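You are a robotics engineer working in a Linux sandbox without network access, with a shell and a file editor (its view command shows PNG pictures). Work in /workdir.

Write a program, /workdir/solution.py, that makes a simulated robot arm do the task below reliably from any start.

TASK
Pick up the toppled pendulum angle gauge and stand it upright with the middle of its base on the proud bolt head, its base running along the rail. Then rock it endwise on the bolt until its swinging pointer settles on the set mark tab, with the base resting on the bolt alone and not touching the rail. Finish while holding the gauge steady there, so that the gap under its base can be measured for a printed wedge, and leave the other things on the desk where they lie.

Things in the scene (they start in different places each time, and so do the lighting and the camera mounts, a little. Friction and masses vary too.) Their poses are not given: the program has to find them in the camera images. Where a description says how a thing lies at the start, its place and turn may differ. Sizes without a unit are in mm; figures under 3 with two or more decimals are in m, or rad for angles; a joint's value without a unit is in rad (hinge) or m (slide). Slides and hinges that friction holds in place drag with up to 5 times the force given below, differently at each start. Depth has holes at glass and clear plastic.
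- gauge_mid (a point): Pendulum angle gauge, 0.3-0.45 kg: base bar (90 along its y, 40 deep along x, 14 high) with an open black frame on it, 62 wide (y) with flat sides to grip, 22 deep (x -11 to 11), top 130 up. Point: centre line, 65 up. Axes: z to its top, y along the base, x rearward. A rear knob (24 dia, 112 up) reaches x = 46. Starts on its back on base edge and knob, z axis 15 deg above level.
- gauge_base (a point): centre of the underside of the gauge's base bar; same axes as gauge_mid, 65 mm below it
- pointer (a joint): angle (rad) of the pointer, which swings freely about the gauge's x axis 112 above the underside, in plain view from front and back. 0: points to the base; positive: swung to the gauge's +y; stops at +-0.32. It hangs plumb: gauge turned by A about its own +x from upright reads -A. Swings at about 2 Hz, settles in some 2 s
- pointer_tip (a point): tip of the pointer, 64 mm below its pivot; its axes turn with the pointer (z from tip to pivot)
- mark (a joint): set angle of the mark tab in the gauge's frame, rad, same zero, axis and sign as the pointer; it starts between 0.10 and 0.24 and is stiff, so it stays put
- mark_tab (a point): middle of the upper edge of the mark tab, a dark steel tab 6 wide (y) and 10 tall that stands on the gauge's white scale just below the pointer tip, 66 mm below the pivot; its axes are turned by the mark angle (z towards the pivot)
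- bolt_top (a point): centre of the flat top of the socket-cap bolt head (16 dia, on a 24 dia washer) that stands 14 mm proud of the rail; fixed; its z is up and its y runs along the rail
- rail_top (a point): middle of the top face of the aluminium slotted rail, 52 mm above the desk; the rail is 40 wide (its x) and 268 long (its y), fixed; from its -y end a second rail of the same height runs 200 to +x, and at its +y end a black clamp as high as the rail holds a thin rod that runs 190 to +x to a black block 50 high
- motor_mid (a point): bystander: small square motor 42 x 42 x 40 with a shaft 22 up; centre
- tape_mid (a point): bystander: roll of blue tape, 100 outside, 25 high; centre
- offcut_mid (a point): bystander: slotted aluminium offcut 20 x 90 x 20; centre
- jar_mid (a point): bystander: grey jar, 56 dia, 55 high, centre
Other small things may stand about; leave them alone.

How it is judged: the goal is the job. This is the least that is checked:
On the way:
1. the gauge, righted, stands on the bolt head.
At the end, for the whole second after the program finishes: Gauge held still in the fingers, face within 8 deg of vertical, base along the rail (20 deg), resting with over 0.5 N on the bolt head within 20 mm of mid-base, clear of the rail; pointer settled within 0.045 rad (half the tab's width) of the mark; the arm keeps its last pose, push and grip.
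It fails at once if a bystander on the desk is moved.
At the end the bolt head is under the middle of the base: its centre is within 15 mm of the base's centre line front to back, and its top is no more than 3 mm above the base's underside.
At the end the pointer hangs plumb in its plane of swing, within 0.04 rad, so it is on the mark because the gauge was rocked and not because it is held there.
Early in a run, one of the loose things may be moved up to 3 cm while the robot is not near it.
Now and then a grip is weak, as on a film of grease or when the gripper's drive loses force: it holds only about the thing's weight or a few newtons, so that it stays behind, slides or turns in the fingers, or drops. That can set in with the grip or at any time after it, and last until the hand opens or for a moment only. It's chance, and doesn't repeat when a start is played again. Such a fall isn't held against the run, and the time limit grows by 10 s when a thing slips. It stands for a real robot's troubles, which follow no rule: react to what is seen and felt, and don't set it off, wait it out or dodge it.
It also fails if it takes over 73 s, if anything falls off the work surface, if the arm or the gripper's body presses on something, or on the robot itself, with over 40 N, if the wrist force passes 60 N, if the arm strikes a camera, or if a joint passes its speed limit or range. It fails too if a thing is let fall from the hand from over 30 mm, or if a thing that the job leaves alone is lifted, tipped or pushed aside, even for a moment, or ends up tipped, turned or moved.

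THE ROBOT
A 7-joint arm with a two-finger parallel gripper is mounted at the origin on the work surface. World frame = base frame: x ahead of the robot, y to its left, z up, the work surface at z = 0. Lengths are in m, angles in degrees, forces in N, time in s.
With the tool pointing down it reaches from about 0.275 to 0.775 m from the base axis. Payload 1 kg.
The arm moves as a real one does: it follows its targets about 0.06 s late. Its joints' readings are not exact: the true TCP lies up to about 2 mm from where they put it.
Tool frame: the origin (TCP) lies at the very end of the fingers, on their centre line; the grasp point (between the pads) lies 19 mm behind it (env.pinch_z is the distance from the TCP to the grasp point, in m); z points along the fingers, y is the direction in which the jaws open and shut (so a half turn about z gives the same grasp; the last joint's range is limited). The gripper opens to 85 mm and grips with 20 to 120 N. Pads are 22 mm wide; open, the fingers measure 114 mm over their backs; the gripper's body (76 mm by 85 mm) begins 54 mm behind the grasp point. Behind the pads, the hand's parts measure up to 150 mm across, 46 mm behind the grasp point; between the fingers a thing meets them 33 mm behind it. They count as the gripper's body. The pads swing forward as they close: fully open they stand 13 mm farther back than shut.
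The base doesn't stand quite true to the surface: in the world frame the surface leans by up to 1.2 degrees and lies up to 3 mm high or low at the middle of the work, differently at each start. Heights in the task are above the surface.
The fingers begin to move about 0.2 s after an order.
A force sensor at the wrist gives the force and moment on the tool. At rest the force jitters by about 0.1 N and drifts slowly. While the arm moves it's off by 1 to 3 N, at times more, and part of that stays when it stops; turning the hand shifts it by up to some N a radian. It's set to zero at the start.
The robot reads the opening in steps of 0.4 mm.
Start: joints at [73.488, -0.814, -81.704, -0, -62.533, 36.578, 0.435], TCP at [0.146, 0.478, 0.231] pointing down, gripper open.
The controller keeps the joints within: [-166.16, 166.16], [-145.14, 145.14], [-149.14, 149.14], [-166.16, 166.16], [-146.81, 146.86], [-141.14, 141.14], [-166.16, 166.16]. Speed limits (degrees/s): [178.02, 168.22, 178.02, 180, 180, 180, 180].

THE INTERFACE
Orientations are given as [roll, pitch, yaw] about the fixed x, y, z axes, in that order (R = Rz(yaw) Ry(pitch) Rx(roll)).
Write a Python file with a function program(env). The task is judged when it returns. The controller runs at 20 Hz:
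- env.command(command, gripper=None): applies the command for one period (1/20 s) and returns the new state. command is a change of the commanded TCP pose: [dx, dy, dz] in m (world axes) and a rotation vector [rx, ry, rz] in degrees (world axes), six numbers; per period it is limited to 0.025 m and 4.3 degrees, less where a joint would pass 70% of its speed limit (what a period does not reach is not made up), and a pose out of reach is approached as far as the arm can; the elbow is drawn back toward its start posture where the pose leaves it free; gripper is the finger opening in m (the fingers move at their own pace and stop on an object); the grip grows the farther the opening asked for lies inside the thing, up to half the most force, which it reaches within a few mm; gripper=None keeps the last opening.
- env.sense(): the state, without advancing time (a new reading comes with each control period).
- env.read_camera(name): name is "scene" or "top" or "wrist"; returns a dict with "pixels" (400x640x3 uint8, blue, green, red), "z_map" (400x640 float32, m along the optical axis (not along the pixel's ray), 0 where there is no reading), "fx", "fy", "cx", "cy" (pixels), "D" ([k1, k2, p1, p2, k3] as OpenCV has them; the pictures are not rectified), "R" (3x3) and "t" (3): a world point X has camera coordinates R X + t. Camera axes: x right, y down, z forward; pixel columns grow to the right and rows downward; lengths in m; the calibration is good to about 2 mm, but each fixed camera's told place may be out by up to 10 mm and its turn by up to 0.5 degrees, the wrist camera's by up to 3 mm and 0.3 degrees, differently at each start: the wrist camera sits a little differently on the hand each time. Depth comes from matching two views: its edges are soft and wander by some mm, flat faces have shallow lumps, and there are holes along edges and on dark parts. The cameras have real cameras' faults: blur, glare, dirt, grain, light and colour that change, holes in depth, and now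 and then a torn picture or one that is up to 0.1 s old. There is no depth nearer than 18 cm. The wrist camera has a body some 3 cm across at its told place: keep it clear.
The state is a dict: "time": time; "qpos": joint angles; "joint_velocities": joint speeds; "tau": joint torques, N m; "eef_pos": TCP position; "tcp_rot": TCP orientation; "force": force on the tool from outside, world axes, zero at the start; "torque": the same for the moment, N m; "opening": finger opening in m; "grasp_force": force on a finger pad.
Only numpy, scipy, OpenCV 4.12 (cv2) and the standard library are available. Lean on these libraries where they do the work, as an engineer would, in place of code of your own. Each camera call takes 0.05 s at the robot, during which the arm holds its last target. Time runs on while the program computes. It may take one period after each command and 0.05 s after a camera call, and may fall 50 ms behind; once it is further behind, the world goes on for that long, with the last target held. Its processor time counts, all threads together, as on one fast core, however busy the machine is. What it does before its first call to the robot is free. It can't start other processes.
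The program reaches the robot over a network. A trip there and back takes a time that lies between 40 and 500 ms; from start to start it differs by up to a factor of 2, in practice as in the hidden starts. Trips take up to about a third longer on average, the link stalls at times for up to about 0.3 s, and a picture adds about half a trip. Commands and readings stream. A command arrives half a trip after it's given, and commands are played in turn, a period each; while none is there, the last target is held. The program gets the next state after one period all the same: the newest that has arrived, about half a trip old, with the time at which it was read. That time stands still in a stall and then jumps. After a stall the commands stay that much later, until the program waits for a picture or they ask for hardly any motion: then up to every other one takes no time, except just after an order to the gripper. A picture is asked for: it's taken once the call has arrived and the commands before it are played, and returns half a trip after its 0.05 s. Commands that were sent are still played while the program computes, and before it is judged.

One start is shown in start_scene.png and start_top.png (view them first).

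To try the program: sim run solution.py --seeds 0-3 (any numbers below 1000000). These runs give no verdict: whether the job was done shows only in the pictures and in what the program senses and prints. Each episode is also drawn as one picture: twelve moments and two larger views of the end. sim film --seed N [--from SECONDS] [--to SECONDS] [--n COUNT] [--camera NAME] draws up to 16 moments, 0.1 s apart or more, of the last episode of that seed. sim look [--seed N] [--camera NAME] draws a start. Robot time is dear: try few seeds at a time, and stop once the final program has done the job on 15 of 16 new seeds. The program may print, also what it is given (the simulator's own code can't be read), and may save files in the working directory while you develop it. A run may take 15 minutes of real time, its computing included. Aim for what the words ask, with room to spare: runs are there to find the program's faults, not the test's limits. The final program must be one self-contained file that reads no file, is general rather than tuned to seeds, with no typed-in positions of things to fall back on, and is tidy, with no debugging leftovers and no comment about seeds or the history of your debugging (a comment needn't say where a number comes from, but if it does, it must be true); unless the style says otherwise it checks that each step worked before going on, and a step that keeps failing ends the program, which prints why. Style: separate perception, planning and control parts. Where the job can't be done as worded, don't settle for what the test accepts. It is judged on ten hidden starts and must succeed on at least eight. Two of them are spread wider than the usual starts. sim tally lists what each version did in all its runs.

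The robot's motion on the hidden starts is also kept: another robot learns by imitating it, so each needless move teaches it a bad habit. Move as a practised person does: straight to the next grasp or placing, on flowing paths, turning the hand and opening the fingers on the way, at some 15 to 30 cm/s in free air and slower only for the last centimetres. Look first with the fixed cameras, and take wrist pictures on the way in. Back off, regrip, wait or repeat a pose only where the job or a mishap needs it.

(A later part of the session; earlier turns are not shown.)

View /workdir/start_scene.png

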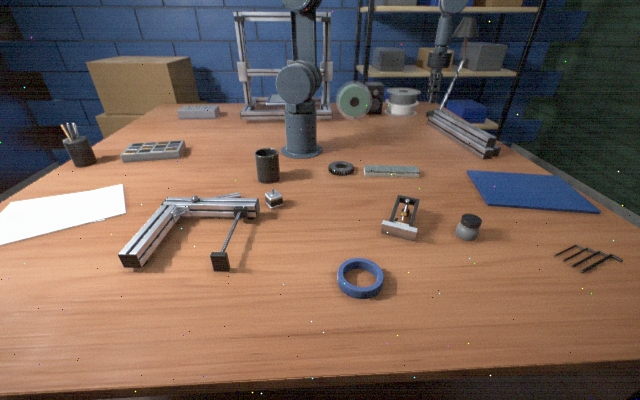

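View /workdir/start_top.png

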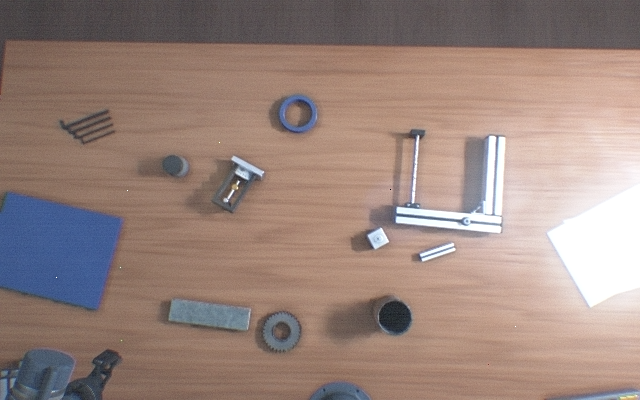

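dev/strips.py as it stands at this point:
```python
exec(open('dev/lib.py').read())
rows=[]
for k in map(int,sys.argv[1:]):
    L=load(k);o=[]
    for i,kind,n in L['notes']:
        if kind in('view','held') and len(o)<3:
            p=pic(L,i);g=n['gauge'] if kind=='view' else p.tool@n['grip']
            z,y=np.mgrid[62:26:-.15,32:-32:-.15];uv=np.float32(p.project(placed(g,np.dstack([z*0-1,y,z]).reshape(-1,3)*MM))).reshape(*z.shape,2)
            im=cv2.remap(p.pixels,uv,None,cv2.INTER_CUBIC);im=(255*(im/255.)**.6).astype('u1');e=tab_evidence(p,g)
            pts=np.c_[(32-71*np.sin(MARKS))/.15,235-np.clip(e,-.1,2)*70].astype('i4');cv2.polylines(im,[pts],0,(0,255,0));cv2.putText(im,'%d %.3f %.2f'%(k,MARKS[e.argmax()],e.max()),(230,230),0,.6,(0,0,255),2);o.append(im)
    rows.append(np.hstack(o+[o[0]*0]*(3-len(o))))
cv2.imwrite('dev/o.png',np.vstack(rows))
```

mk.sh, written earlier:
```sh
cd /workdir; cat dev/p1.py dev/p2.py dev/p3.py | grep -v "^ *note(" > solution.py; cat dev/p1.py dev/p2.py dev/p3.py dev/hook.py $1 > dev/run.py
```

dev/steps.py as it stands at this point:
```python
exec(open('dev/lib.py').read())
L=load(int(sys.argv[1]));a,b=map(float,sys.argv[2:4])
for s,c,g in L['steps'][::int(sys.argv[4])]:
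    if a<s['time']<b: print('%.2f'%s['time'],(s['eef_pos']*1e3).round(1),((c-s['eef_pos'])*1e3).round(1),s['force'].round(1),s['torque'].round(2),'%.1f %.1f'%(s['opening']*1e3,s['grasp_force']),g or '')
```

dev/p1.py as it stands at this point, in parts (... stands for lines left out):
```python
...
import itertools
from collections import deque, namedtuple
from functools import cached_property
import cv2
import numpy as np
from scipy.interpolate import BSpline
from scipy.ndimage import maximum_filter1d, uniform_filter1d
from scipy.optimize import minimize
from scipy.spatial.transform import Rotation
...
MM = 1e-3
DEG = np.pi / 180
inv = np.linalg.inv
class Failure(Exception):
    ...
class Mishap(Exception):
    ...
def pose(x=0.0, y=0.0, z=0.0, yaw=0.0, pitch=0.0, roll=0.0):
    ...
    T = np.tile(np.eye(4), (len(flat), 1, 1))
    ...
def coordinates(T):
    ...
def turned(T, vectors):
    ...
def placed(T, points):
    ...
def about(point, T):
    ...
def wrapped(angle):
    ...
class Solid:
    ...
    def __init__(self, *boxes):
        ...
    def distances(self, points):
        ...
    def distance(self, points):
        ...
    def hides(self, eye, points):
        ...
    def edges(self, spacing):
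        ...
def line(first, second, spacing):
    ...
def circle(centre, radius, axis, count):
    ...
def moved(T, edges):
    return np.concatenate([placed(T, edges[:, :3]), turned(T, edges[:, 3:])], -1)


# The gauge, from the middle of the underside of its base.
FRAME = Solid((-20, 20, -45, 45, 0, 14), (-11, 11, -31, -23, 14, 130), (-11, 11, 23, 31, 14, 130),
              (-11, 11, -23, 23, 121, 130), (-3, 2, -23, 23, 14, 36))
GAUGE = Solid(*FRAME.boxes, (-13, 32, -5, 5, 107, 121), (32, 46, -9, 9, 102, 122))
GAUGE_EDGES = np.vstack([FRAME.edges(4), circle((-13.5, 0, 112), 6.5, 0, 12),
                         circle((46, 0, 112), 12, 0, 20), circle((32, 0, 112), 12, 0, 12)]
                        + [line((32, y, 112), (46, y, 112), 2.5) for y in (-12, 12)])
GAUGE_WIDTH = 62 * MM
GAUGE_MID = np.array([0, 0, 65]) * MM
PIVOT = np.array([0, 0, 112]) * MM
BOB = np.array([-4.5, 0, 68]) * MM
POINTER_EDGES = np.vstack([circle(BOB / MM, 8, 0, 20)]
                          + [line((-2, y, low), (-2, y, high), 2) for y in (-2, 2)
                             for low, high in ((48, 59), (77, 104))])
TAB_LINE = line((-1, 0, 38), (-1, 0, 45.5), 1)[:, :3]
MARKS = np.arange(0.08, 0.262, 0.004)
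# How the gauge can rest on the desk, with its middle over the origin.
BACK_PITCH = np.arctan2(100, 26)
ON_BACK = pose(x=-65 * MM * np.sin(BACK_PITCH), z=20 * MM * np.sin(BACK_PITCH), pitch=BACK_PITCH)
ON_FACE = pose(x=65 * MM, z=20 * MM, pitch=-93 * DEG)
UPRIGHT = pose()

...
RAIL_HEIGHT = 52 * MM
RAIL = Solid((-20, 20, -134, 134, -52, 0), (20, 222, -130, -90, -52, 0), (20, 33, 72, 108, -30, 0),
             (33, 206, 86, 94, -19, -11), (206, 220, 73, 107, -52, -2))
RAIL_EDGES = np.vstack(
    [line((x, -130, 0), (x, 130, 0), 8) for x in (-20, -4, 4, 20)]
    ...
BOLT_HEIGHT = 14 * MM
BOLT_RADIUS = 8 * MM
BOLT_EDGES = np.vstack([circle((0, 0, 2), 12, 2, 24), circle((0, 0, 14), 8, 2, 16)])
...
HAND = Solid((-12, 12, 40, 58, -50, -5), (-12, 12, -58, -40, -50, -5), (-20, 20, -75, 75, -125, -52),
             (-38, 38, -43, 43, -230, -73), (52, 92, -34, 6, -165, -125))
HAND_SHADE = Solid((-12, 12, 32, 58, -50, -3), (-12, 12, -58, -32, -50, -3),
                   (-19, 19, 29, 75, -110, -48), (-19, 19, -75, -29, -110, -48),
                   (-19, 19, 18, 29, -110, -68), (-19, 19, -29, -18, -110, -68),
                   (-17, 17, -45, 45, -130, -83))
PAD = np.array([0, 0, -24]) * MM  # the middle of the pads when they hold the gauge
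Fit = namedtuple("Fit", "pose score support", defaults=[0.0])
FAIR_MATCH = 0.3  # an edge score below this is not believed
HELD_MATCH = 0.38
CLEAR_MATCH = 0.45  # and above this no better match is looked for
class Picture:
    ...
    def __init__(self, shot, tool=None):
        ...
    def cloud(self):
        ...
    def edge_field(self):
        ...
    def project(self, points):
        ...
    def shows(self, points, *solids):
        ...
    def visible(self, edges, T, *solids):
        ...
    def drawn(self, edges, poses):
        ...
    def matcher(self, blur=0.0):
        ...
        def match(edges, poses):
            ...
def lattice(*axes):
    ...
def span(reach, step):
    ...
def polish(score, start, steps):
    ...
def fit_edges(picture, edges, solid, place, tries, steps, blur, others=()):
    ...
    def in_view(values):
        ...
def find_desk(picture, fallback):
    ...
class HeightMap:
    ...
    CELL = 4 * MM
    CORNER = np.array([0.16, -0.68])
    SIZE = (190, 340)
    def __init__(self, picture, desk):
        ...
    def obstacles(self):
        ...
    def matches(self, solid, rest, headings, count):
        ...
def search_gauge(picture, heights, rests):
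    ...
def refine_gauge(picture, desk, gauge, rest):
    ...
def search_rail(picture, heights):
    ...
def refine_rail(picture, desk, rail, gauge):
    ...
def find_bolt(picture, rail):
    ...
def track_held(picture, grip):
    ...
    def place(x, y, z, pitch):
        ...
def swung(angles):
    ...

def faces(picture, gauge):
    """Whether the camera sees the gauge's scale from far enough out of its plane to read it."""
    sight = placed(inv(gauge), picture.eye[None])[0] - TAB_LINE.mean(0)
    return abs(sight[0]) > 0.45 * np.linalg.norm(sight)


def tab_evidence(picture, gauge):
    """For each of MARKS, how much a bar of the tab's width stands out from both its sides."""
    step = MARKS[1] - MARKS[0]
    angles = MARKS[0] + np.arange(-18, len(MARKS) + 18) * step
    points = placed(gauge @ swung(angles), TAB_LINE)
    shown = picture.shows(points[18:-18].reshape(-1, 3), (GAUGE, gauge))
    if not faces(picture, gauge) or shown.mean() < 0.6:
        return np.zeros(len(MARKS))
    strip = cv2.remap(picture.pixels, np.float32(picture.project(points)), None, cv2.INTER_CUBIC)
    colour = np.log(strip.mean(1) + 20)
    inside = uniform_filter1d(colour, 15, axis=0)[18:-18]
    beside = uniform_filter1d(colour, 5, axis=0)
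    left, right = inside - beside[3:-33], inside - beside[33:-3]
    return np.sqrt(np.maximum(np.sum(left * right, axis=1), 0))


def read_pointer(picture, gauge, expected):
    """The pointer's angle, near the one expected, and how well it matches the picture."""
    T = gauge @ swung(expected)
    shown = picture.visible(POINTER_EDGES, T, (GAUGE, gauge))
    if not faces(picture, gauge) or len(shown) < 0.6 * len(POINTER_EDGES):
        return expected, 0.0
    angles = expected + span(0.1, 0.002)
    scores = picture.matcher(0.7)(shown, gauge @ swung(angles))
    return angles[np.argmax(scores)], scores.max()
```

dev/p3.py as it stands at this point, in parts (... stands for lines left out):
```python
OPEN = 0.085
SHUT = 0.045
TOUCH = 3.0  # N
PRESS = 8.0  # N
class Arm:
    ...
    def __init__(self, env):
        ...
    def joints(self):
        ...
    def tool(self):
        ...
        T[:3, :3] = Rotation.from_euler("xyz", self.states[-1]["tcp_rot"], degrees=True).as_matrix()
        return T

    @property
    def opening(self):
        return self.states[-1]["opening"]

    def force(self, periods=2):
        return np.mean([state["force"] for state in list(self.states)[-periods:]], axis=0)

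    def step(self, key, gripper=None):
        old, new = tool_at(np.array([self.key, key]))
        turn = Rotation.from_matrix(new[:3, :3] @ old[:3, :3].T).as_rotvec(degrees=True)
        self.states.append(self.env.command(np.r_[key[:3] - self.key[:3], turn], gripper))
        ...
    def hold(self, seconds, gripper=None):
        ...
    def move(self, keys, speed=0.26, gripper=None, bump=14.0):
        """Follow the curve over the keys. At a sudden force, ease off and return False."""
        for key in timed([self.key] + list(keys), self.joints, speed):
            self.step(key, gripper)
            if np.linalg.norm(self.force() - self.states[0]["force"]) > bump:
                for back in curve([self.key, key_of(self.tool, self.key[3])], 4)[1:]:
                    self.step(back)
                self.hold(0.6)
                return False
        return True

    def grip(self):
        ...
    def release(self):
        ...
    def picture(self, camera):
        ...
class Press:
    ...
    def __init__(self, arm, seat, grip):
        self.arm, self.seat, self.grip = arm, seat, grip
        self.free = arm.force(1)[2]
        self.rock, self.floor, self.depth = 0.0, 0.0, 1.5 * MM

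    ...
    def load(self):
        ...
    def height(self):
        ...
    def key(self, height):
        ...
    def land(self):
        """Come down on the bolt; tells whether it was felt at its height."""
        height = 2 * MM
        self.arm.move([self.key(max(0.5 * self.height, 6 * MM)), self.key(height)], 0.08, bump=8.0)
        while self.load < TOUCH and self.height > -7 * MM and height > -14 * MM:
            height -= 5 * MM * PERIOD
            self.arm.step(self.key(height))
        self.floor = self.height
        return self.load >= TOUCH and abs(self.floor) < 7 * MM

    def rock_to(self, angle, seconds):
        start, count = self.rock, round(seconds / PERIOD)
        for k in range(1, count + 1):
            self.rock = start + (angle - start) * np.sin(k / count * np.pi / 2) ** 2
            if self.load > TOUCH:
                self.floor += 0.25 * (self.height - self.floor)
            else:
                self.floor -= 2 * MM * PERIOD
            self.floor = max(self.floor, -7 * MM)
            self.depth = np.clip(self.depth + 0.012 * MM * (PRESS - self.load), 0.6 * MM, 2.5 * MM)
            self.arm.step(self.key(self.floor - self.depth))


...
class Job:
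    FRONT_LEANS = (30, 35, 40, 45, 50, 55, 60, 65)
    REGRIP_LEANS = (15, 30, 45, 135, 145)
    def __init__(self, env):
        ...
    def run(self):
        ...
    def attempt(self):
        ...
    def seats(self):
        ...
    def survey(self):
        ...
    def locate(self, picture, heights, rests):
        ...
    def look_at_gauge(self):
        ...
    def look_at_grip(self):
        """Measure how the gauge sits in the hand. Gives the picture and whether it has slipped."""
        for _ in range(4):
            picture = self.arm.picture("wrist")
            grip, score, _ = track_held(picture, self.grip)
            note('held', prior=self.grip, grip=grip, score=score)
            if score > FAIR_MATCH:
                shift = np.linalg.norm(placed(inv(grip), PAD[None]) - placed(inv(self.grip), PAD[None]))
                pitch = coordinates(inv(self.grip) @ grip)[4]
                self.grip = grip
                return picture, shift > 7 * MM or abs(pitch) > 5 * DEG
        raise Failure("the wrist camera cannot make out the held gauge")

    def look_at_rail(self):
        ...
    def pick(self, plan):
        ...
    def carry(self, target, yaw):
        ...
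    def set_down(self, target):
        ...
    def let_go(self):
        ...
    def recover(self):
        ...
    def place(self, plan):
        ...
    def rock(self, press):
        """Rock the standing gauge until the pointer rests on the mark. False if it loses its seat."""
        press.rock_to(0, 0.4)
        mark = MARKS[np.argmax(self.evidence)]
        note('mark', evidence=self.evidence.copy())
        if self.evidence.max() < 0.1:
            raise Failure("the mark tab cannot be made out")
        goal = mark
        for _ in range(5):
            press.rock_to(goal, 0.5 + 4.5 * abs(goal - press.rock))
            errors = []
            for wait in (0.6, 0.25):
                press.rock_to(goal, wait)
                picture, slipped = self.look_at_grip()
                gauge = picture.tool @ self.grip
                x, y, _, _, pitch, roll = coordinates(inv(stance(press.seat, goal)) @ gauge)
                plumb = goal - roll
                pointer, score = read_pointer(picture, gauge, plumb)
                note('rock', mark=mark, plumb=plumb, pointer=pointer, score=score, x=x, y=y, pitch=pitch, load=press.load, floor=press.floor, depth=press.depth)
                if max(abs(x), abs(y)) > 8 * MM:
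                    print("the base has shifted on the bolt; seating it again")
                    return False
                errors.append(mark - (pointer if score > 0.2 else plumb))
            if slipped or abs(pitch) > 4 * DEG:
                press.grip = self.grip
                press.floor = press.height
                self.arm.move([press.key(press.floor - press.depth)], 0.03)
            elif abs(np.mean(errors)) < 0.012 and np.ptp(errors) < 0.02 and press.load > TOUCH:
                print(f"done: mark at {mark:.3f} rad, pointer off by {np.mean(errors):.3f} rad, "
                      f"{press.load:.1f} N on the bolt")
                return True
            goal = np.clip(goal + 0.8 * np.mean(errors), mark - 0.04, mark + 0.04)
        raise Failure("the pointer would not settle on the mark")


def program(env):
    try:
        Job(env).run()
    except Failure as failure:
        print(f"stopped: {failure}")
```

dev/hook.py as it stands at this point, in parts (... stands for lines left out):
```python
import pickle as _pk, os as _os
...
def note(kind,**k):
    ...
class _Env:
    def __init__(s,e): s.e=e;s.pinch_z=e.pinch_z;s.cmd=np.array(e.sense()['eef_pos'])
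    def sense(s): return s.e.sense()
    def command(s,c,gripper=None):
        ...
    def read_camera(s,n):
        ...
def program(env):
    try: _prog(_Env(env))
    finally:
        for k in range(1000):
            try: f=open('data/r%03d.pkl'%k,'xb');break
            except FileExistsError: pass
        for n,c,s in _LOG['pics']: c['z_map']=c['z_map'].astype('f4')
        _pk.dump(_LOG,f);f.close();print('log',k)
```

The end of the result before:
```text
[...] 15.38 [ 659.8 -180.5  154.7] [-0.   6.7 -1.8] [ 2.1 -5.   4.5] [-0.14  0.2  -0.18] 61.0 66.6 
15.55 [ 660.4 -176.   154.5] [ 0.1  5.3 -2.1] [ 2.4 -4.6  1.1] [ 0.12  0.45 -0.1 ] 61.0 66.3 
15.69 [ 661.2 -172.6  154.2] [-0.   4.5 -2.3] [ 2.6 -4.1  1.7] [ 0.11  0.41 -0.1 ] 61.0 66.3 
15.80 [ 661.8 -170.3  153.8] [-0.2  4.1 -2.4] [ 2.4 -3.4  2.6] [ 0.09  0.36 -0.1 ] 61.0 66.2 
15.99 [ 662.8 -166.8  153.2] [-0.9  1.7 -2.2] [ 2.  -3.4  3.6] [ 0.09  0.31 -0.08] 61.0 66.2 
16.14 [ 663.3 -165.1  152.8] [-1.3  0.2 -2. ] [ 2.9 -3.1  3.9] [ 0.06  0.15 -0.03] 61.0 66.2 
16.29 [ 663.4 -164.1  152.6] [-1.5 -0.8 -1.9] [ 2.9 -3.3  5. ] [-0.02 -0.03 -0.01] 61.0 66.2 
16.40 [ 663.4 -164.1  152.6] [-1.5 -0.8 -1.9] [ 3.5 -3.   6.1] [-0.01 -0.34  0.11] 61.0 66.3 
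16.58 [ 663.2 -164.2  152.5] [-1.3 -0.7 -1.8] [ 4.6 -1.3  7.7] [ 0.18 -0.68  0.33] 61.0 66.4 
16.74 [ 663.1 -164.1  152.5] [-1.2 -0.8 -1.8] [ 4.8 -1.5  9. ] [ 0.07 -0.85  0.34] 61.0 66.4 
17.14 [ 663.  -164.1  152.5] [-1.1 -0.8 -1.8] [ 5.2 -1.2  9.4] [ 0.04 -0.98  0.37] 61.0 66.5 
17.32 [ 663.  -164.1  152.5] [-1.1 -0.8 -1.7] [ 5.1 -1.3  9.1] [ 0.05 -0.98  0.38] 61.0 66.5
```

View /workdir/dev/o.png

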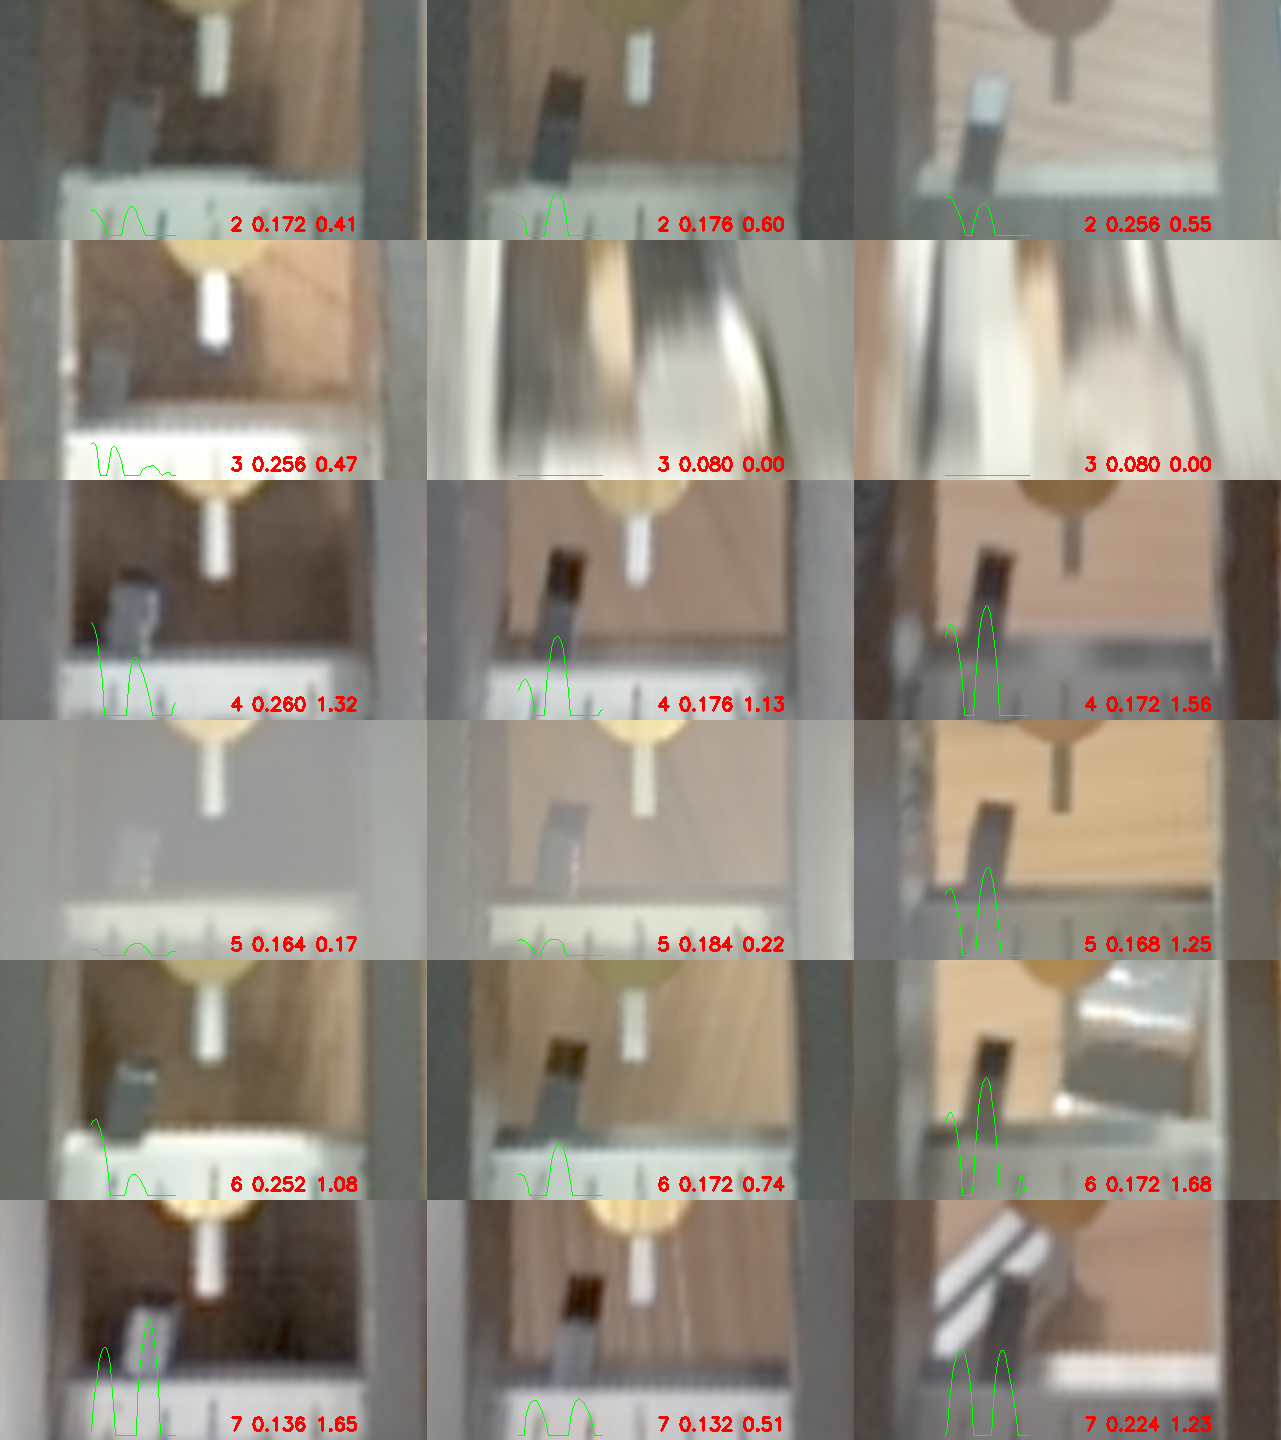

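```bash
cd /workdir; python3 dev/steps.py 3 5.6 6.5 1; python3 - <<'E'
exec(open('dev/lib.py').read())
for k in range(8):
    L=load(k);F=np.array([s['force'] for s,_,_ in L['steps']]);t=[s['time'] for s,_,_ in L['steps']]
    from scipy.ndimage import median_filter
    d=np.linalg.norm(F-median_filter(F,(5,1)),axis=1);print(k,[(round(t[i],2),d[i].round(1)) for i in np.nonzero(d>3)[0]])
E
```

```text
5.67 [550.  317.1  35.6] [-0.1 -0.5  0.9] [ 1.8 -0.6 -0.6] [ 0.24 -0.24 -0.13] 61.0 66.2 
5.72 [550.  317.1  35.6] [-0.1 -0.5  2.9] [ 1.6 -0.5 -1. ] [ 0.25 -0.24 -0.14] 61.0 66.2 
5.77 [550.  317.   35.6] [-0.1 -0.5  5.9] [ 1.7 -0.7 -1. ] [ 0.26 -0.25 -0.12] 61.0 66.2 
5.83 [550.  317.   35.6] [-0.1 -0.4  9.8] [ 1.5 -1.1 -2.2] [ 0.28 -0.35 -0.1 ] 61.0 66.2 
5.88 [550.  316.9  35.8] [-0.1 -0.3 14.1] [ 1.6 -2.  -4.9] [ 0.33 -0.7  -0.  ] 61.0 66.1 
5.92 [550.1 316.8  36.4] [-0.2 -0.3 18.1] [ 2.3 -1.7 -6. ] [ 0.41 -0.93  0.02] 61.0 66.0 
5.97 [549.8 316.7  38.2] [ 0.1 -0.1 20.2] [ 2.  -1.9 -6. ] [ 0.41 -0.91  0.02] 61.0 66.0 
6.03 [549.4 316.4  41. ] [ 0.5  0.2 10.7] [ 1.8 -1.5 -5.8] [ 0.41 -0.89  0.02] 61.0 66.0 
6.06 [549.2 316.3  43.3] [0.6 0.3 1.6] [ 2.1 -1.7 -6.2] [ 0.4  -0.9   0.02] 61.0 66.0 
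6.12 [548.9 316.1  48. ] [ 0.9  0.6 -9.8] [ 1.4 -1.7 -6.3] [ 0.39 -0.88  0.03] 61.0 66.0 
6.17 [549.1 316.2  53.4] [  0.7   0.4 -15.2] [ 1.1 -2.1 -5.1] [ 0.38 -0.85  0.02] 61.0 66.0 
6.22 [549.9 316.7  56.6] [ -0.1  -0.  -18.5] [ 2.8 -1.5 -3.3] [ 0.39 -0.88  0.02] 61.0 65.9 
6.28 [550.1 316.8  56.1] [ -0.3  -0.2 -17.9] [ 0.2 -2.5 -4.9] [ 0.29 -0.7   0.03] 61.0 66.0 
6.33 [551.9 317.9  52.6] [ -2.1  -1.2 -14.4] [ 1.3 -2.3 -3.7] [ 0.36 -0.81  0.02] 61.0 66.0 
6.38 [552.7 318.5  47.1] [-2.9 -1.8 -8.9] [ 3.2 -1.1 -7.5] [ 0.51 -1.08  0.02] 61.0 66.0 
6.42 [551.3 317.8  43.4] [-1.5 -1.1 -5.2] [ 0.9 -2.  -7.4] [ 0.4  -0.88  0.02] 61.0 66.0 
6.47 [550.4 317.3  41.6] [-0.6 -0.6 -3.4] [ 0.9 -2.1 -6.4] [ 0.39 -0.86  0.02] 61.0 66.0 
0 [(1.47, np.float64(3.2))]
1 []
2 [(13.56, np.float64(4.0))]
3 [(5.42, np.float64(13.4))]
4 []
5 [(9.73, np.float64(3.0)), (9.83, np.float64(3.6))]
6 [(12.75, np.float64(3.7))]
7 [(14.48, np.float64(3.2))]
```

```bash
cd /workdir; python3 - <<'E'
s=open('dev/p1.py').read()
def rep(a,b):
    global s
    assert a in s,a
    s=s.replace(a,b)
rep('''TAB_LINE = line((-1, 0, 38), (-1, 0, 45.5), 1)[:, :3]
MARKS = np.arange(0.08, 0.262, 0.004)''','''TAB_LINE = line((-2.5, 0, 38.5), (-2.5, 0, 45.5), 1)[:, :3]
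OVER_TAB = line((2.5, 0, 49), (2.5, 0, 52), 1)[:, :3]
MARKS = np.arange(0.088, 0.254, 0.004)''')
a=s.index('def tab_evidence');b=s.index('def read_pointer')
s=s[:a]+'''def tab_evidence(picture, gauge):
    """For each of MARKS, how much a patch of the tab's size stands out from what is seen to
    both its sides and above it. Hue counts more than brightness, which shadows change."""
    angles = MARKS[0] + np.arange(-16, len(MARKS) + 16) * (MARKS[1] - MARKS[0])
    points = placed(gauge @ swung(angles), np.vstack([TAB_LINE, OVER_TAB]))
    shown = picture.shows(points[16:-16].reshape(-1, 3), (GAUGE, gauge))
    if not faces(picture, gauge) or shown.mean() < 0.6:
        return np.zeros(len(MARKS))
    strip = cv2.remap(picture.pixels, np.float32(picture.project(points)), None, cv2.INTER_CUBIC)
    blue, green, red = np.log(strip + 20.0).transpose(2, 0, 1)
    colour = np.dstack([green, 2.5 * (red - blue)])
    patch = uniform_filter1d(colour, 15, axis=0)[16:-16]
    inside, above = patch[:, :len(TAB_LINE)], patch[:, len(TAB_LINE):].mean(1, keepdims=True)
    beside = uniform_filter1d(colour[:, :len(TAB_LINE)], 3, axis=0)
    left, right, up = inside - beside[2:-30], inside - beside[30:-2], inside - above
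    agreement = np.min([np.sum(a * b, axis=2).mean(1)
                        for a, b in ((left, right), (left, up), (right, up))], axis=0)
    return np.sqrt(np.maximum(agreement, 0))


'''+s[b:]
open('dev/p1.py','w').write(s)
s=open('dev/p3.py').read()
rep('''    def force(self, periods=2):
        return np.mean([state["force"] for state in list(self.states)[-periods:]], axis=0)''','''    def force(self, periods=3):
        return np.median([state["force"] for state in list(self.states)[-periods:]], axis=0)''')
rep('self.force() - self.states[0]["force"]) > bump','self.force() - self.force(len(self.states))) > bump')
rep('maxlen=12','maxlen=20')
s=s.replace('force(1)','force()')
open('dev/p3.py','w').write(s)
E
sh dev/mk.sh; python3 dev/strips.py 2 3 4 5 6 7
```

View /workdir/dev/o.png

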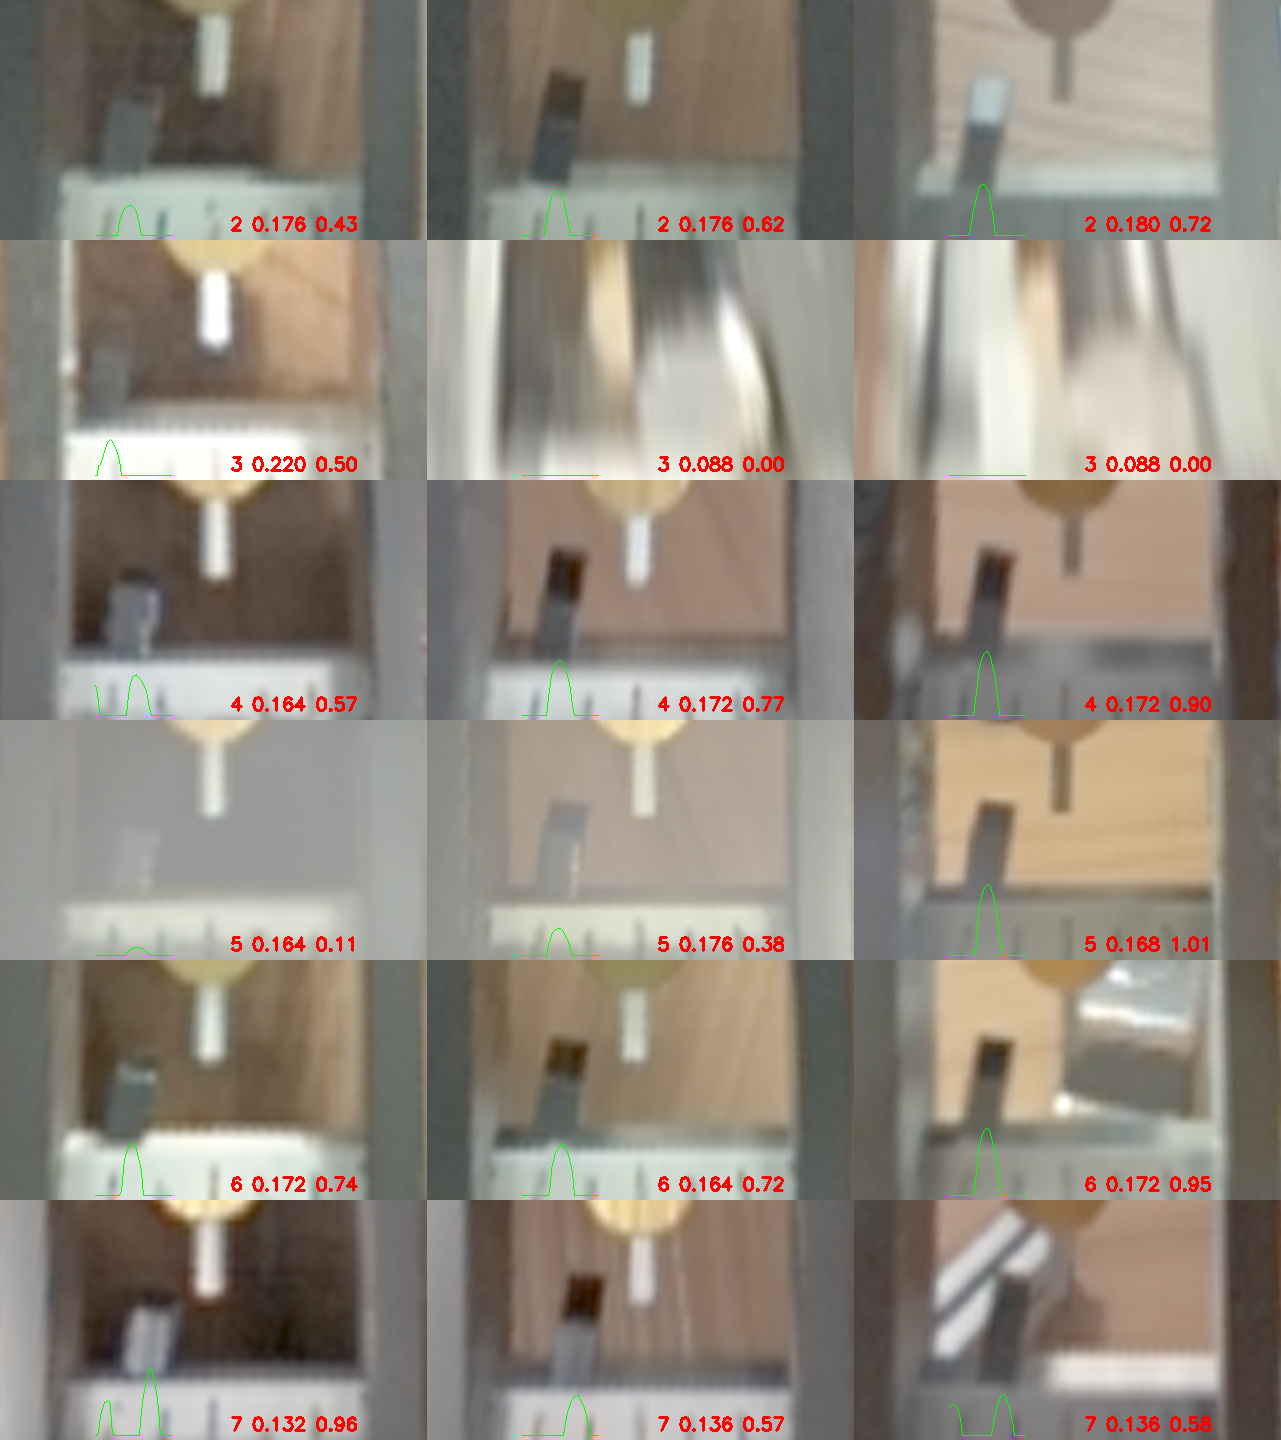

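```bash
cd /workdir; python3 - <<'E'
s=open('dev/p1.py').read()
def rep(a,b):
    global s
    assert a in s,a
    s=s.replace(a,b)
rep('''    return np.sqrt(np.maximum(agreement, 0))
''','''    greyer = (left + right)[..., 1].mean(1) < 0
    return np.sqrt(np.maximum(agreement, 0)) * np.where(greyer, 1, 0.4)


def likeliest_mark(evidence):
    """The middle of the highest peak in the evidence."""
    near = np.abs(MARKS - MARKS[np.argmax(evidence)]) < 0.03
    return np.average(MARKS, weights=near * np.maximum(evidence - 0.6 * evidence.max(), 0))
''')
open('dev/p1.py','w').write(s)
s=open('dev/p3.py').read()
rep('''                shift = np.linalg.norm(placed(inv(grip), PAD[None]) - placed(inv(self.grip), PAD[None]))
                pitch = coordinates(inv(self.grip) @ grip)[4]
                self.grip = grip
                return picture, shift > 7 * MM or abs(pitch) > 5 * DEG
''','''                slide = placed(inv(grip), PAD[None]) - placed(inv(self.grip), PAD[None])
                _, across, _, _, pitch, _ = coordinates(inv(self.grip) @ grip)
                slipped = np.linalg.norm(slide[0, ::2]) > 6 * MM or abs(pitch) > 4.5 * DEG
                # Seen end on, the gauge's place is only sure across the frame.
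                sure = slipped or faces(picture, picture.tool @ grip)
                self.grip = grip if sure else self.grip @ pose(y=across)
                return picture, slipped
''')
rep('''        while self.load < TOUCH and self.height > -7 * MM and height > -14 * MM:''','''        while self.load < TOUCH and self.height > -9 * MM and height > -14 * MM:''')
rep('''        self.floor = self.height
        return self.load >= TOUCH and abs(self.floor) < 7 * MM
''','''        self.settle(self.grip)
        return self.load >= TOUCH and abs(self.floor) < 9 * MM

    def settle(self, grip):
        """Take the present height as the one at which the gauge, held like this, rests."""
        self.grip = grip
        self.floor = self.height
        self.lowest = self.floor - 4 * MM
''')
rep("max(self.floor, -7 * MM)","max(self.floor, self.lowest)")
rep("self.rock, self.floor, self.depth = 0.0, 0.0, 1.5 * MM","self.rock = self.floor = self.lowest = 0.0\n        self.depth = 1.5 * MM")
rep('''                press.grip = self.grip
                press.floor = press.height
''','''                press.settle(self.grip)
''')
rep('''        mark = MARKS[np.argmax(self.evidence)]
        note('mark', evidence=self.evidence.copy())
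        if self.evidence.max() < 0.1:
            raise Failure("the mark tab cannot be made out")
        goal = mark
''','''        note('mark', evidence=self.evidence.copy()); note('land', floor=press.floor)
        if self.evidence.max() < 0.04:
            raise Failure("the mark tab cannot be made out")
        goal = mark = likeliest_mark(self.evidence)
''')
rep('''        Job(env).run()''','''        Job(env).run()''')
open('dev/p3.py','w').write(s)
s=open('dev/hook.py').read()
rep("    try: _prog(_Env(env))\n","""    try:
        e=WRAP(_Env(env));_prog(e)
        print('end at %.1f'%e.sense()['time'],e.sense()['force'].round(1),e.sense()['grasp_force'])
        for _ in range(22): st=e.command(np.zeros(6))
        print('1s later',st['force'].round(1),st['grasp_force']);e.read_camera('scene');e.read_camera('wrist')
""")
s+="WRAP=lambda e:e\n"
open('dev/hook.py','w').write(s)
E
sh dev/mk.sh; sim run dev/run.py --seeds 6-17 | grep -v -E "drawn|printed|survey|locate"
```

```text
seed 6: ran (20.0 s, 0.98 s of it while the program computed)
  peaks (forces smoothed over 0.04 s; joint_speed as a share of its limit): {'wrist_N': 24.66, 'joint_speed': 0.45}
    0.3 plan B65 pick 140 target 1 place -3
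    4.2 view score=0.549 d=[5.1, 4.1, -2.2, -0.1, 0.3, -0.1]
    7.3 held score=0.404 d=[0.2, 1.1, -0.1, 0.0, 0.1, 0.0]
    11.1 held score=0.454 d=[-1.1, -0.1, 1.4, -0.0, 0.2, 0.0]
    11.1 rail score=0.732 d=[3.0, 1.3, -3.3, -0.2, 0.4, 0.2]
    11.1 mark 0.112 ev 1.47 rival 0.00
    11.1 land floor=-1.661
    16.0 held score=0.424 d=[-0.7, 0.2, -1.1, 0.0, 0.2, 0.0]
    16.0 rock mark=0.111 plumb=0.110 pointer=0.118 score=0.385 x=-0.550 y=0.487 pitch=0.005 load=20.983 floor=-2.048 depth=0.600
    16.7 held score=0.421 d=[0.0, -0.1, -0.1, 0.0, 0.2, 0.0]
    16.7 rock mark=0.111 plumb=0.110 pointer=0.124 score=0.388 x=-0.552 y=0.388 pitch=0.008 load=20.416 floor=-2.053 depth=0.600
    done: mark at 0.111 rad, pointer off by -0.010 rad, 20.4 N on the bolt
    end at 16.7 [ 2.7 -3.  16.7] 70.70260763168335
    1s later [ 2.8 -2.8 15.9] 70.61459541320801
    log 9
seed 7: ran (19.88 s, 0.79 s of it while the program computed)
  peaks (forces smoothed over 0.04 s; joint_speed as a share of its limit): {'wrist_N': 11.92, 'joint_speed': 0.51}
    0.3 plan B65 pick -102 target 1 place -7
    4.6 view score=0.554 d=[-10.8, 11.5, -7.4, 0.4, 0.1, 0.5]
    7.5 held score=0.583 d=[0.8, -0.7, -0.7, -0.0, 0.4, 0.0]
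    10.8 held score=0.553 d=[-0.8, 0.1, -0.4, 0.0, 1.0, 0.0]
    10.8 rail score=0.768 d=[-0.7, 3.2, 7.7, 0.1, 0.8, -0.2]
    10.8 mark 0.168 ev 1.97 rival 0.00
    10.8 land floor=-2.500
    16.1 held score=0.539 d=[-0.8, 0.1, 0.2, 0.0, 0.1, 0.0]
    16.1 rock mark=0.167 plumb=0.167 pointer=0.171 score=0.329 x=-1.431 y=0.536 pitch=0.005 load=0.744 floor=-3.495 depth=1.925
    16.6 held score=0.545 d=[0.1, 0.0, -0.1, 0.0, -0.1, 0.0]
    16.6 rock mark=0.167 plumb=0.167 pointer=0.169 score=0.323 x=-1.364 y=0.553 pitch=0.004 load=13.267 floor=-3.106 depth=1.757
    done: mark at 0.167 rad, pointer off by -0.003 rad, 13.3 N on the bolt
    end at 16.6 [ 0.7 -3.1  8.9] 69.10080313682556
    1s later [ 1.  -3.4  8.8] 69.11574482917786
    log 8
seed 8: ran (21.02 s, 1.09 s of it while the program computed)
  peaks (forces smoothed over 0.04 s; joint_speed as a share of its limit): {'wrist_N': 18.76, 'joint_speed': 0.51}
    0.3 plan B65 pick -127 target 1 place 8
    5.3 view score=0.571 d=[4.1, -9.4, 15.2, 0.0, 0.1, 0.1]
    8.3 held score=0.557 d=[0.1, -0.3, 0.6, -0.0, 0.2, 0.0]
    12.2 held score=0.505 d=[-0.9, -0.7, -0.9, 0.0, 1.0, 0.0]
    12.2 rail score=0.742 d=[2.4, 7.4, 1.4, 0.1, 0.2, -0.2]
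    12.2 mark 0.156 ev 1.66 rival 0.18
    12.2 land floor=-2.320
    17.2 held score=0.529 d=[-0.2, 0.6, -0.4, -0.0, 0.2, 0.0]
    17.2 rock mark=0.154 plumb=0.151 pointer=0.147 score=0.338 x=-0.585 y=-0.890 pitch=0.005 load=19.110 floor=-2.898 depth=0.600
    17.9 held score=0.523 d=[0.0, -0.0, -0.1, -0.0, 0.0, 0.0]
    17.9 rock mark=0.154 plumb=0.151 pointer=0.147 score=0.337 x=-0.611 y=-0.892 pitch=0.005 load=16.775 floor=-2.870 depth=0.600
    done: mark at 0.154 rad, pointer off by 0.007 rad, 16.8 N on the bolt
    end at 17.9 [-1.1  2.2 11.6] 70.41755318641663
    1s later [-1.9  1.7  8.8] 70.05450010299683
    log 10
seed 9: ran (22.8 s, 0.78 s of it while the program computed)
  peaks (forces smoothed over 0.04 s; joint_speed as a share of its limit): {'wrist_N': 17.96, 'joint_speed': 0.42}
    0.3 plan B65 pick 109 target 1 place 7
    4.2 view score=0.534 d=[0.8, 10.0, -0.4, -0.1, 0.3, -0.6]
    7.4 held score=0.474 d=[-1.0, 1.1, -1.3, -0.0, 0.7, 0.0]
    10.8 held score=0.478 d=[0.0, -0.1, 0.7, 0.0, -0.1, 0.0]
    10.8 rail score=0.682 d=[-7.1, -6.1, 1.1, 0.1, 0.1, -0.1]
    10.8 mark 0.196 ev 1.29 rival 0.00
    10.8 land floor=-1.203
    16.2 held score=0.514 d=[-1.4, -0.0, -0.5, -0.0, 0.6, 0.0]
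    16.2 rock mark=0.194 plumb=0.188 pointer=0.210 score=0.251 x=-0.409 y=2.767 pitch=0.010 load=14.670 floor=-1.922 depth=0.600
    16.9 held score=0.510 d=[-0.0, 0.0, -0.1, 0.0, 0.0, 0.0]
    16.9 rock mark=0.194 plumb=0.188 pointer=0.210 score=0.258 x=-0.477 y=2.820 pitch=0.011 load=13.424 floor=-1.907 depth=0.600
    18.6 held score=0.513 d=[-0.0, 0.0, 0.0, 0.0, -0.0, 0.0]
    18.6 rock mark=0.194 plumb=0.182 pointer=0.198 score=0.259 x=-0.541 y=2.751 pitch=0.010 load=16.192 floor=-1.930 depth=0.600
    19.3 held score=0.516 d=[0.0, 0.0, 0.0, -0.0, -0.0, 0.0]
    19.3 rock mark=0.194 plumb=0.182 pointer=0.198 score=0.258 x=-0.546 y=2.745 pitch=0.009 load=16.215 floor=-1.946 depth=0.600
    done: mark at 0.194 rad, pointer off by -0.004 rad, 16.2 N on the bolt
    end at 19.4 [-0.8 -3.9 12. ] 69.81030106544495
    1s later [-1.3 -3.6 12.2] 69.84375715255737
    log 11
seed 10: ran (32.57 s, 1.32 s of it while the program computed)
  peaks (forces smoothed over 0.04 s; joint_speed as a share of its limit): {'wrist_N': 15.48, 'joint_speed': 0.36}
    0.2 plan None
    0.2 plan B15 pick 16 target 3 place -50
    3.9 view score=0.645 d=[0.4, 3.6, -1.6, 0.5, -0.1, -0.1]
    7.6 held score=0.489 d=[0.6, -0.9, -1.5, -0.0, 1.3, 0.0]
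    10.3 held score=0.519 d=[-0.1, 0.0, -0.1, -0.0, 0.1, 0.0]
    10.3 plan T45 pick 129 target 0 place -10
    17.9 view score=0.537 d=[-1.4, 3.0, -1.9, 0.3, 0.4, 0.7]
    20.8 held score=0.547 d=[-2.4, 1.4, -3.0, 0.0, -0.1, 0.0]
    24.4 held score=0.406 d=[-2.7, 1.1, -5.1, -0.0, 0.4, 0.0]
    24.4 rail score=0.757 d=[5.4, 1.6, 3.6, -0.0, -0.1, -0.3]
    24.4 mark 0.148 ev 2.44 rival 0.15
    24.4 land floor=0.867
    28.7 held score=0.386 d=[-2.6, -0.7, -5.0, 0.0, 0.6, 0.0]
    28.7 rock mark=0.147 plumb=0.146 pointer=0.146 score=0.000 x=3.451 y=0.832 pitch=-0.007 load=14.812 floor=-0.366 depth=0.600
    29.3 held score=0.377 d=[-2.6, -0.1, -5.1, -0.0, 0.6, 0.0]
    29.3 rock mark=0.147 plumb=0.146 pointer=0.146 score=0.000 x=3.480 y=0.760 pitch=-0.007 load=14.795 floor=-0.388 depth=0.600
    done: mark at 0.147 rad, pointer off by 0.001 rad, 14.8 N on the bolt
    end at 29.6 [-0.1  1.8 11.1] 66.77798509597778
    1s later [ 0.5  2.8 11. ] 66.80476427078247
    log 15
seed 11: ran (24.67 s, 0.76 s of it while the program computed)
  peaks (forces smoothed over 0.04 s; joint_speed as a share of its limit): {'wrist_N': 18.67, 'joint_speed': 0.45}
    0.3 plan B65 pick 83 target 1 place -13
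    4.0 view score=0.586 d=[-0.6, 12.3, -0.1, 0.2, -0.1, 0.2]
    7.1 held score=0.515 d=[-1.7, 0.8, -2.3, -0.0, 0.7, 0.0]
    10.3 held score=0.382 d=[5.4, 0.3, 0.8, 0.0, 0.2, 0.0]
    10.3 rail score=0.797 d=[8.9, -0.7, 4.4, 0.1, 0.0, -0.3]
    10.3 mark 0.132 ev 0.83 rival 0.04
    10.3 land floor=1.296
    14.5 held score=0.548 d=[11.0, 0.2, -1.1, -0.0, -7.2, 0.0]
    14.5 rock mark=0.134 plumb=0.126 pointer=0.130 score=0.292 x=10.344 y=0.329 pitch=-0.123 load=10.259 floor=0.271 depth=0.600
    the base has shifted on the bolt; seating it again
    16.3 held score=0.538 d=[-0.3, -0.0, -0.1, 0.0, 0.2, 0.0]
    16.3 rail score=0.777 d=[-0.1, 0.4, 0.1, -0.0, -0.0, -0.0]
    16.3 mark 0.136 ev 0.94 rival 0.04
    16.3 land floor=-2.364
    20.9 held score=0.511 d=[0.2, 0.0, -0.1, 0.0, -0.0, 0.0]
    20.9 rock mark=0.135 plumb=0.134 pointer=0.130 score=0.273 x=1.038 y=0.472 pitch=0.001 load=17.057 floor=-3.092 depth=0.600
    21.6 held score=0.506 d=[-0.0, 0.0, -0.0, -0.0, 0.0, 0.0]
    21.6 rock mark=0.135 plumb=0.134 pointer=0.132 score=0.272 x=1.006 y=0.483 pitch=0.001 load=16.979 floor=-3.103 depth=0.600
    done: mark at 0.135 rad, pointer off by 0.004 rad, 17.0 N on the bolt
    end at 21.6 [ 2.3 -1.3 13.2] 69.01973247528076
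    1s later [ 1.8 -1.  13.4] 69.0208625793457
    log 14
seed 12: ran (18.34 s, 0.82 s of it while the program computed)
  peaks (forces smoothed over 0.04 s; joint_speed as a share of its limit): {'wrist_N': 13.97, 'joint_speed': 0.48}
    0.3 plan B50 pick 38 target 1 place -9
    3.9 view score=0.554 d=[1.2, -9.2, 8.5, -0.1, -0.6, -0.2]
    7.0 held score=0.519 d=[-2.8, 0.3, -0.9, -0.0, 0.8, 0.0]
    10.1 held score=0.575 d=[-2.5, -1.1, 1.2, 0.0, 0.4, 0.0]
    10.1 rail score=0.688 d=[5.3, -7.5, 5.2, -0.0, 0.4, -0.5]
    10.1 mark 0.192 ev 2.33 rival 0.00
    10.1 land floor=-0.146
    14.4 held score=0.557 d=[0.9, 0.6, -0.3, -0.0, -0.3, 0.0]
    14.4 rock mark=0.192 plumb=0.192 pointer=0.198 score=0.461 x=0.198 y=0.989 pitch=-0.003 load=7.742 floor=-0.617 depth=1.672
    15.1 held score=0.552 d=[-0.1, 0.0, 0.1, -0.0, 0.0, 0.0]
    15.1 rock mark=0.192 plumb=0.192 pointer=0.198 score=0.456 x=0.114 y=1.000 pitch=-0.002 load=12.889 floor=-0.698 depth=1.446
    done: mark at 0.192 rad, pointer off by -0.006 rad, 12.9 N on the bolt
    end at 15.1 [ 0.4 -1.3 10.6] 67.19006896018982
    1s later [ 1.2 -1.3 13.9] 67.47100710868835
    log 12
seed 13: ran (19.74 s, 0.62 s of it while the program computed)
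  peaks (forces smoothed over 0.04 s; joint_speed as a share of its limit): {'wrist_N': 12.95, 'joint_speed': 0.4}
    0.3 plan T40 pick 58 target 0 place -7
    4.0 view score=0.604 d=[-2.8, -6.2, -39.6, 0.1, 0.5, 0.3]
    7.4 held score=0.517 d=[-0.6, -1.8, -0.3, 0.0, -0.1, 0.0]
    10.4 held score=0.443 d=[-0.4, -0.1, 1.5, -0.0, -0.1, 0.0]
    10.4 rail score=0.798 d=[-9.0, -11.2, -3.6, 0.1, 0.4, -0.3]
    10.4 mark 0.100 ev 0.76 rival 0.00
    10.4 land floor=-2.776
    15.7 held score=0.421 d=[-0.6, -0.0, -1.1, -0.0, 0.1, 0.0]
    15.7 rock mark=0.103 plumb=0.101 pointer=0.101 score=0.000 x=1.282 y=1.727 pitch=-0.005 load=9.551 floor=-2.713 depth=1.935
    16.4 held score=0.418 d=[-0.7, -0.0, -1.1, -0.0, 0.1, 0.0]
    16.4 rock mark=0.103 plumb=0.101 pointer=0.101 score=0.000 x=1.308 y=1.727 pitch=-0.005 load=9.679 floor=-2.712 depth=1.844
    done: mark at 0.103 rad, pointer off by 0.001 rad, 9.7 N on the bolt
    end at 16.4 [-0.2  1.4  8.4] 66.26175999641418
    1s later [-0.3  2.2  9.1] 66.40320897102356
    log 13
seed 14: ran (19.1 s, 0.73 s of it while the program computed)
  peaks (forces smoothed over 0.04 s; joint_speed as a share of its limit): {'wrist_N': 17.37, 'joint_speed': 0.4}
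    0.3 plan T45 pick 77 target 0 place 10
    4.3 view score=0.538 d=[-5.7, -23.4, -10.7, -0.0, 0.1, 1.0]
    7.5 held score=0.546 d=[0.5, -1.3, -0.8, 0.0, -0.6, 0.0]
    10.5 held score=0.427 d=[0.5, -0.2, 0.9, -0.0, -0.6, 0.0]
    10.5 rail score=0.707 d=[-3.9, -6.7, 1.9, -0.5, 0.1, 0.2]
    10.5 mark 0.116 ev 0.35 rival 0.03
    10.5 land floor=-0.675
    15.2 held score=0.406 d=[0.4, 0.1, -1.2, -0.0, -0.5, 0.0]
    15.2 rock mark=0.116 plumb=0.114 pointer=0.114 score=0.000 x=1.963 y=-1.123 pitch=-0.004 load=15.270 floor=-1.393 depth=0.600
    15.8 held score=0.405 d=[0.4, -0.1, -1.1, -0.0, -0.6, 0.0]
    15.8 rock mark=0.116 plumb=0.114 pointer=0.114 score=0.000 x=1.958 y=-1.138 pitch=-0.004 load=15.276 floor=-1.399 depth=0.600
    done: mark at 0.116 rad, pointer off by 0.003 rad, 15.3 N on the bolt
    end at 15.8 [-0.2 -0.4 11.7] 67.61427998542786
    1s later [-0.  -0.4 11.7] 67.61451244354248
    log 16
seed 15: ran (20.6 s, 1.12 s of it while the program computed)
  peaks (forces smoothed over 0.04 s; joint_speed as a share of its limit): {'wrist_N': 16.81, 'joint_speed': 0.41}
    0.2 plan B65 pick -24 target 1 place -13
    3.6 view score=0.560 d=[1.6, -0.5, -2.2, 0.0, 0.2, 0.1]
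    6.6 held score=0.483 d=[-1.3, -2.2, -1.9, 0.0, 1.3, 0.0]
    10.7 held score=0.489 d=[-2.0, -1.2, 3.6, -0.0, 0.2, 0.0]
    10.7 rail score=0.674 d=[0.8, 0.4, 1.5, -0.1, 0.1, -0.2]
    10.7 mark 0.148 ev 1.04 rival 0.05
    10.7 land floor=1.141
    15.0 held score=0.473 d=[1.9, 1.5, -3.2, -0.0, -0.4, 0.0]
    15.0 rock mark=0.147 plumb=0.147 pointer=0.135 score=0.290 x=0.811 y=1.845 pitch=-0.003 load=14.912 floor=1.096 depth=2.111
    15.6 held score=0.460 d=[0.0, 0.0, 0.0, -0.0, -0.0, 0.0]
    15.6 rock mark=0.147 plumb=0.147 pointer=0.135 score=0.292 x=0.827 y=1.837 pitch=-0.004 load=18.918 floor=0.926 depth=1.494
    17.1 held score=0.471 d=[0.0, 0.0, -0.1, -0.0, 0.0, 0.0]
    17.1 rock mark=0.147 plumb=0.157 pointer=0.143 score=0.284 x=1.443 y=0.934 pitch=-0.005 load=4.925 floor=1.121 depth=1.003
    17.6 held score=0.467 d=[-0.0, -0.0, 0.1, -0.0, -0.0, 0.0]
    17.6 rock mark=0.147 plumb=0.157 pointer=0.145 score=0.281 x=1.532 y=0.924 pitch=-0.006 load=9.930 floor=1.134 depth=1.188
    done: mark at 0.147 rad, pointer off by 0.004 rad, 9.9 N on the bolt
    end at 17.6 [ 1.7 -3.1  7.5] 69.34510231018066
    1s later [ 2.1 -3.4  9.1] 69.5217490196228
    log 18
seed 16: ran (20.72 s, 1.02 s of it while the program computed)
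  peaks (forces smoothed over 0.04 s; joint_speed as a share of its limit): {'wrist_N': 16.41, 'joint_speed': 0.49}
    0.2 plan B45 pick 73 target 0 place -184
    3.5 view score=0.561 d=[3.8, 1.7, 9.7, -0.1, 0.2, -0.5]
    6.4 held score=0.547 d=[-2.1, 0.1, -1.5, -0.0, 2.7, 0.0]
    11.8 held score=0.459 d=[-2.6, 1.1, -1.0, 0.0, 0.4, 0.0]
    11.8 rail score=0.732 d=[6.7, 8.3, -1.5, 0.3, 0.1, 0.6]
    11.8 mark 0.204 ev 1.67 rival 0.03
    11.8 land floor=-1.346
    17.1 held score=0.502 d=[0.8, -1.2, 1.0, 0.0, -0.2, 0.0]
    17.1 rock mark=0.205 plumb=0.203 pointer=0.197 score=0.437 x=3.412 y=-2.840 pitch=-0.008 load=16.631 floor=-2.331 depth=0.600
    17.7 held score=0.502 d=[0.0, -0.0, 0.0, -0.0, -0.0, 0.0]
    17.7 rock mark=0.205 plumb=0.203 pointer=0.199 score=0.429 x=3.656 y=-2.992 pitch=-0.009 load=16.325 floor=-2.361 depth=0.600
    done: mark at 0.205 rad, pointer off by 0.007 rad, 16.3 N on the bolt
    end at 17.7 [-1.8  8.1 15.1] 67.66057133674622
    1s later [-1.   7.9 13.6] 67.67812013626099
    log 17
seed 17: ran (19.62 s, 0.64 s of it while the program computed)
  peaks (forces smoothed over 0.04 s; joint_speed as a share of its limit): {'wrist_N': 16.99, 'joint_speed': 0.33}
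    0.3 plan B45 pick 16 target 0 place -183
    3.3 view score=0.567 d=[-6.2, 12.3, -8.1, 0.4, -0.0, 0.1]
    6.5 held score=0.549 d=[-0.7, -0.3, -1.7, -0.0, 1.7, 0.0]
    11.0 held score=0.502 d=[-1.7, 1.3, 0.3, 0.0, -0.3, 0.0]
    11.0 rail score=0.769 d=[7.7, -4.0, 3.1, 0.5, -0.1, 0.2]
    11.0 mark 0.156 ev 2.32 rival 0.00
    11.0 land floor=-0.152
    15.7 held score=0.491 d=[0.7, -1.1, -0.6, 0.0, 1.0, 0.0]
    15.7 rock mark=0.154 plumb=0.151 pointer=0.153 score=0.313 x=2.767 y=-3.224 pitch=0.015 load=16.950 floor=-0.994 depth=0.600
    16.4 held score=0.494 d=[-0.2, 0.0, 0.0, 0.0, -0.0, 0.0]
    16.4 rock mark=0.154 plumb=0.151 pointer=0.151 score=0.324 x=2.745 y=-3.222 pitch=0.014 load=16.517 floor=-1.021 depth=0.600
    done: mark at 0.154 rad, pointer off by 0.003 rad, 16.5 N on the bolt
    end at 16.5 [-3.6  4.5 14.9] 67.28320956230164
    1s later [-2.2  4.1 12.9] 67.25582957267761
    log 19
12 run
```

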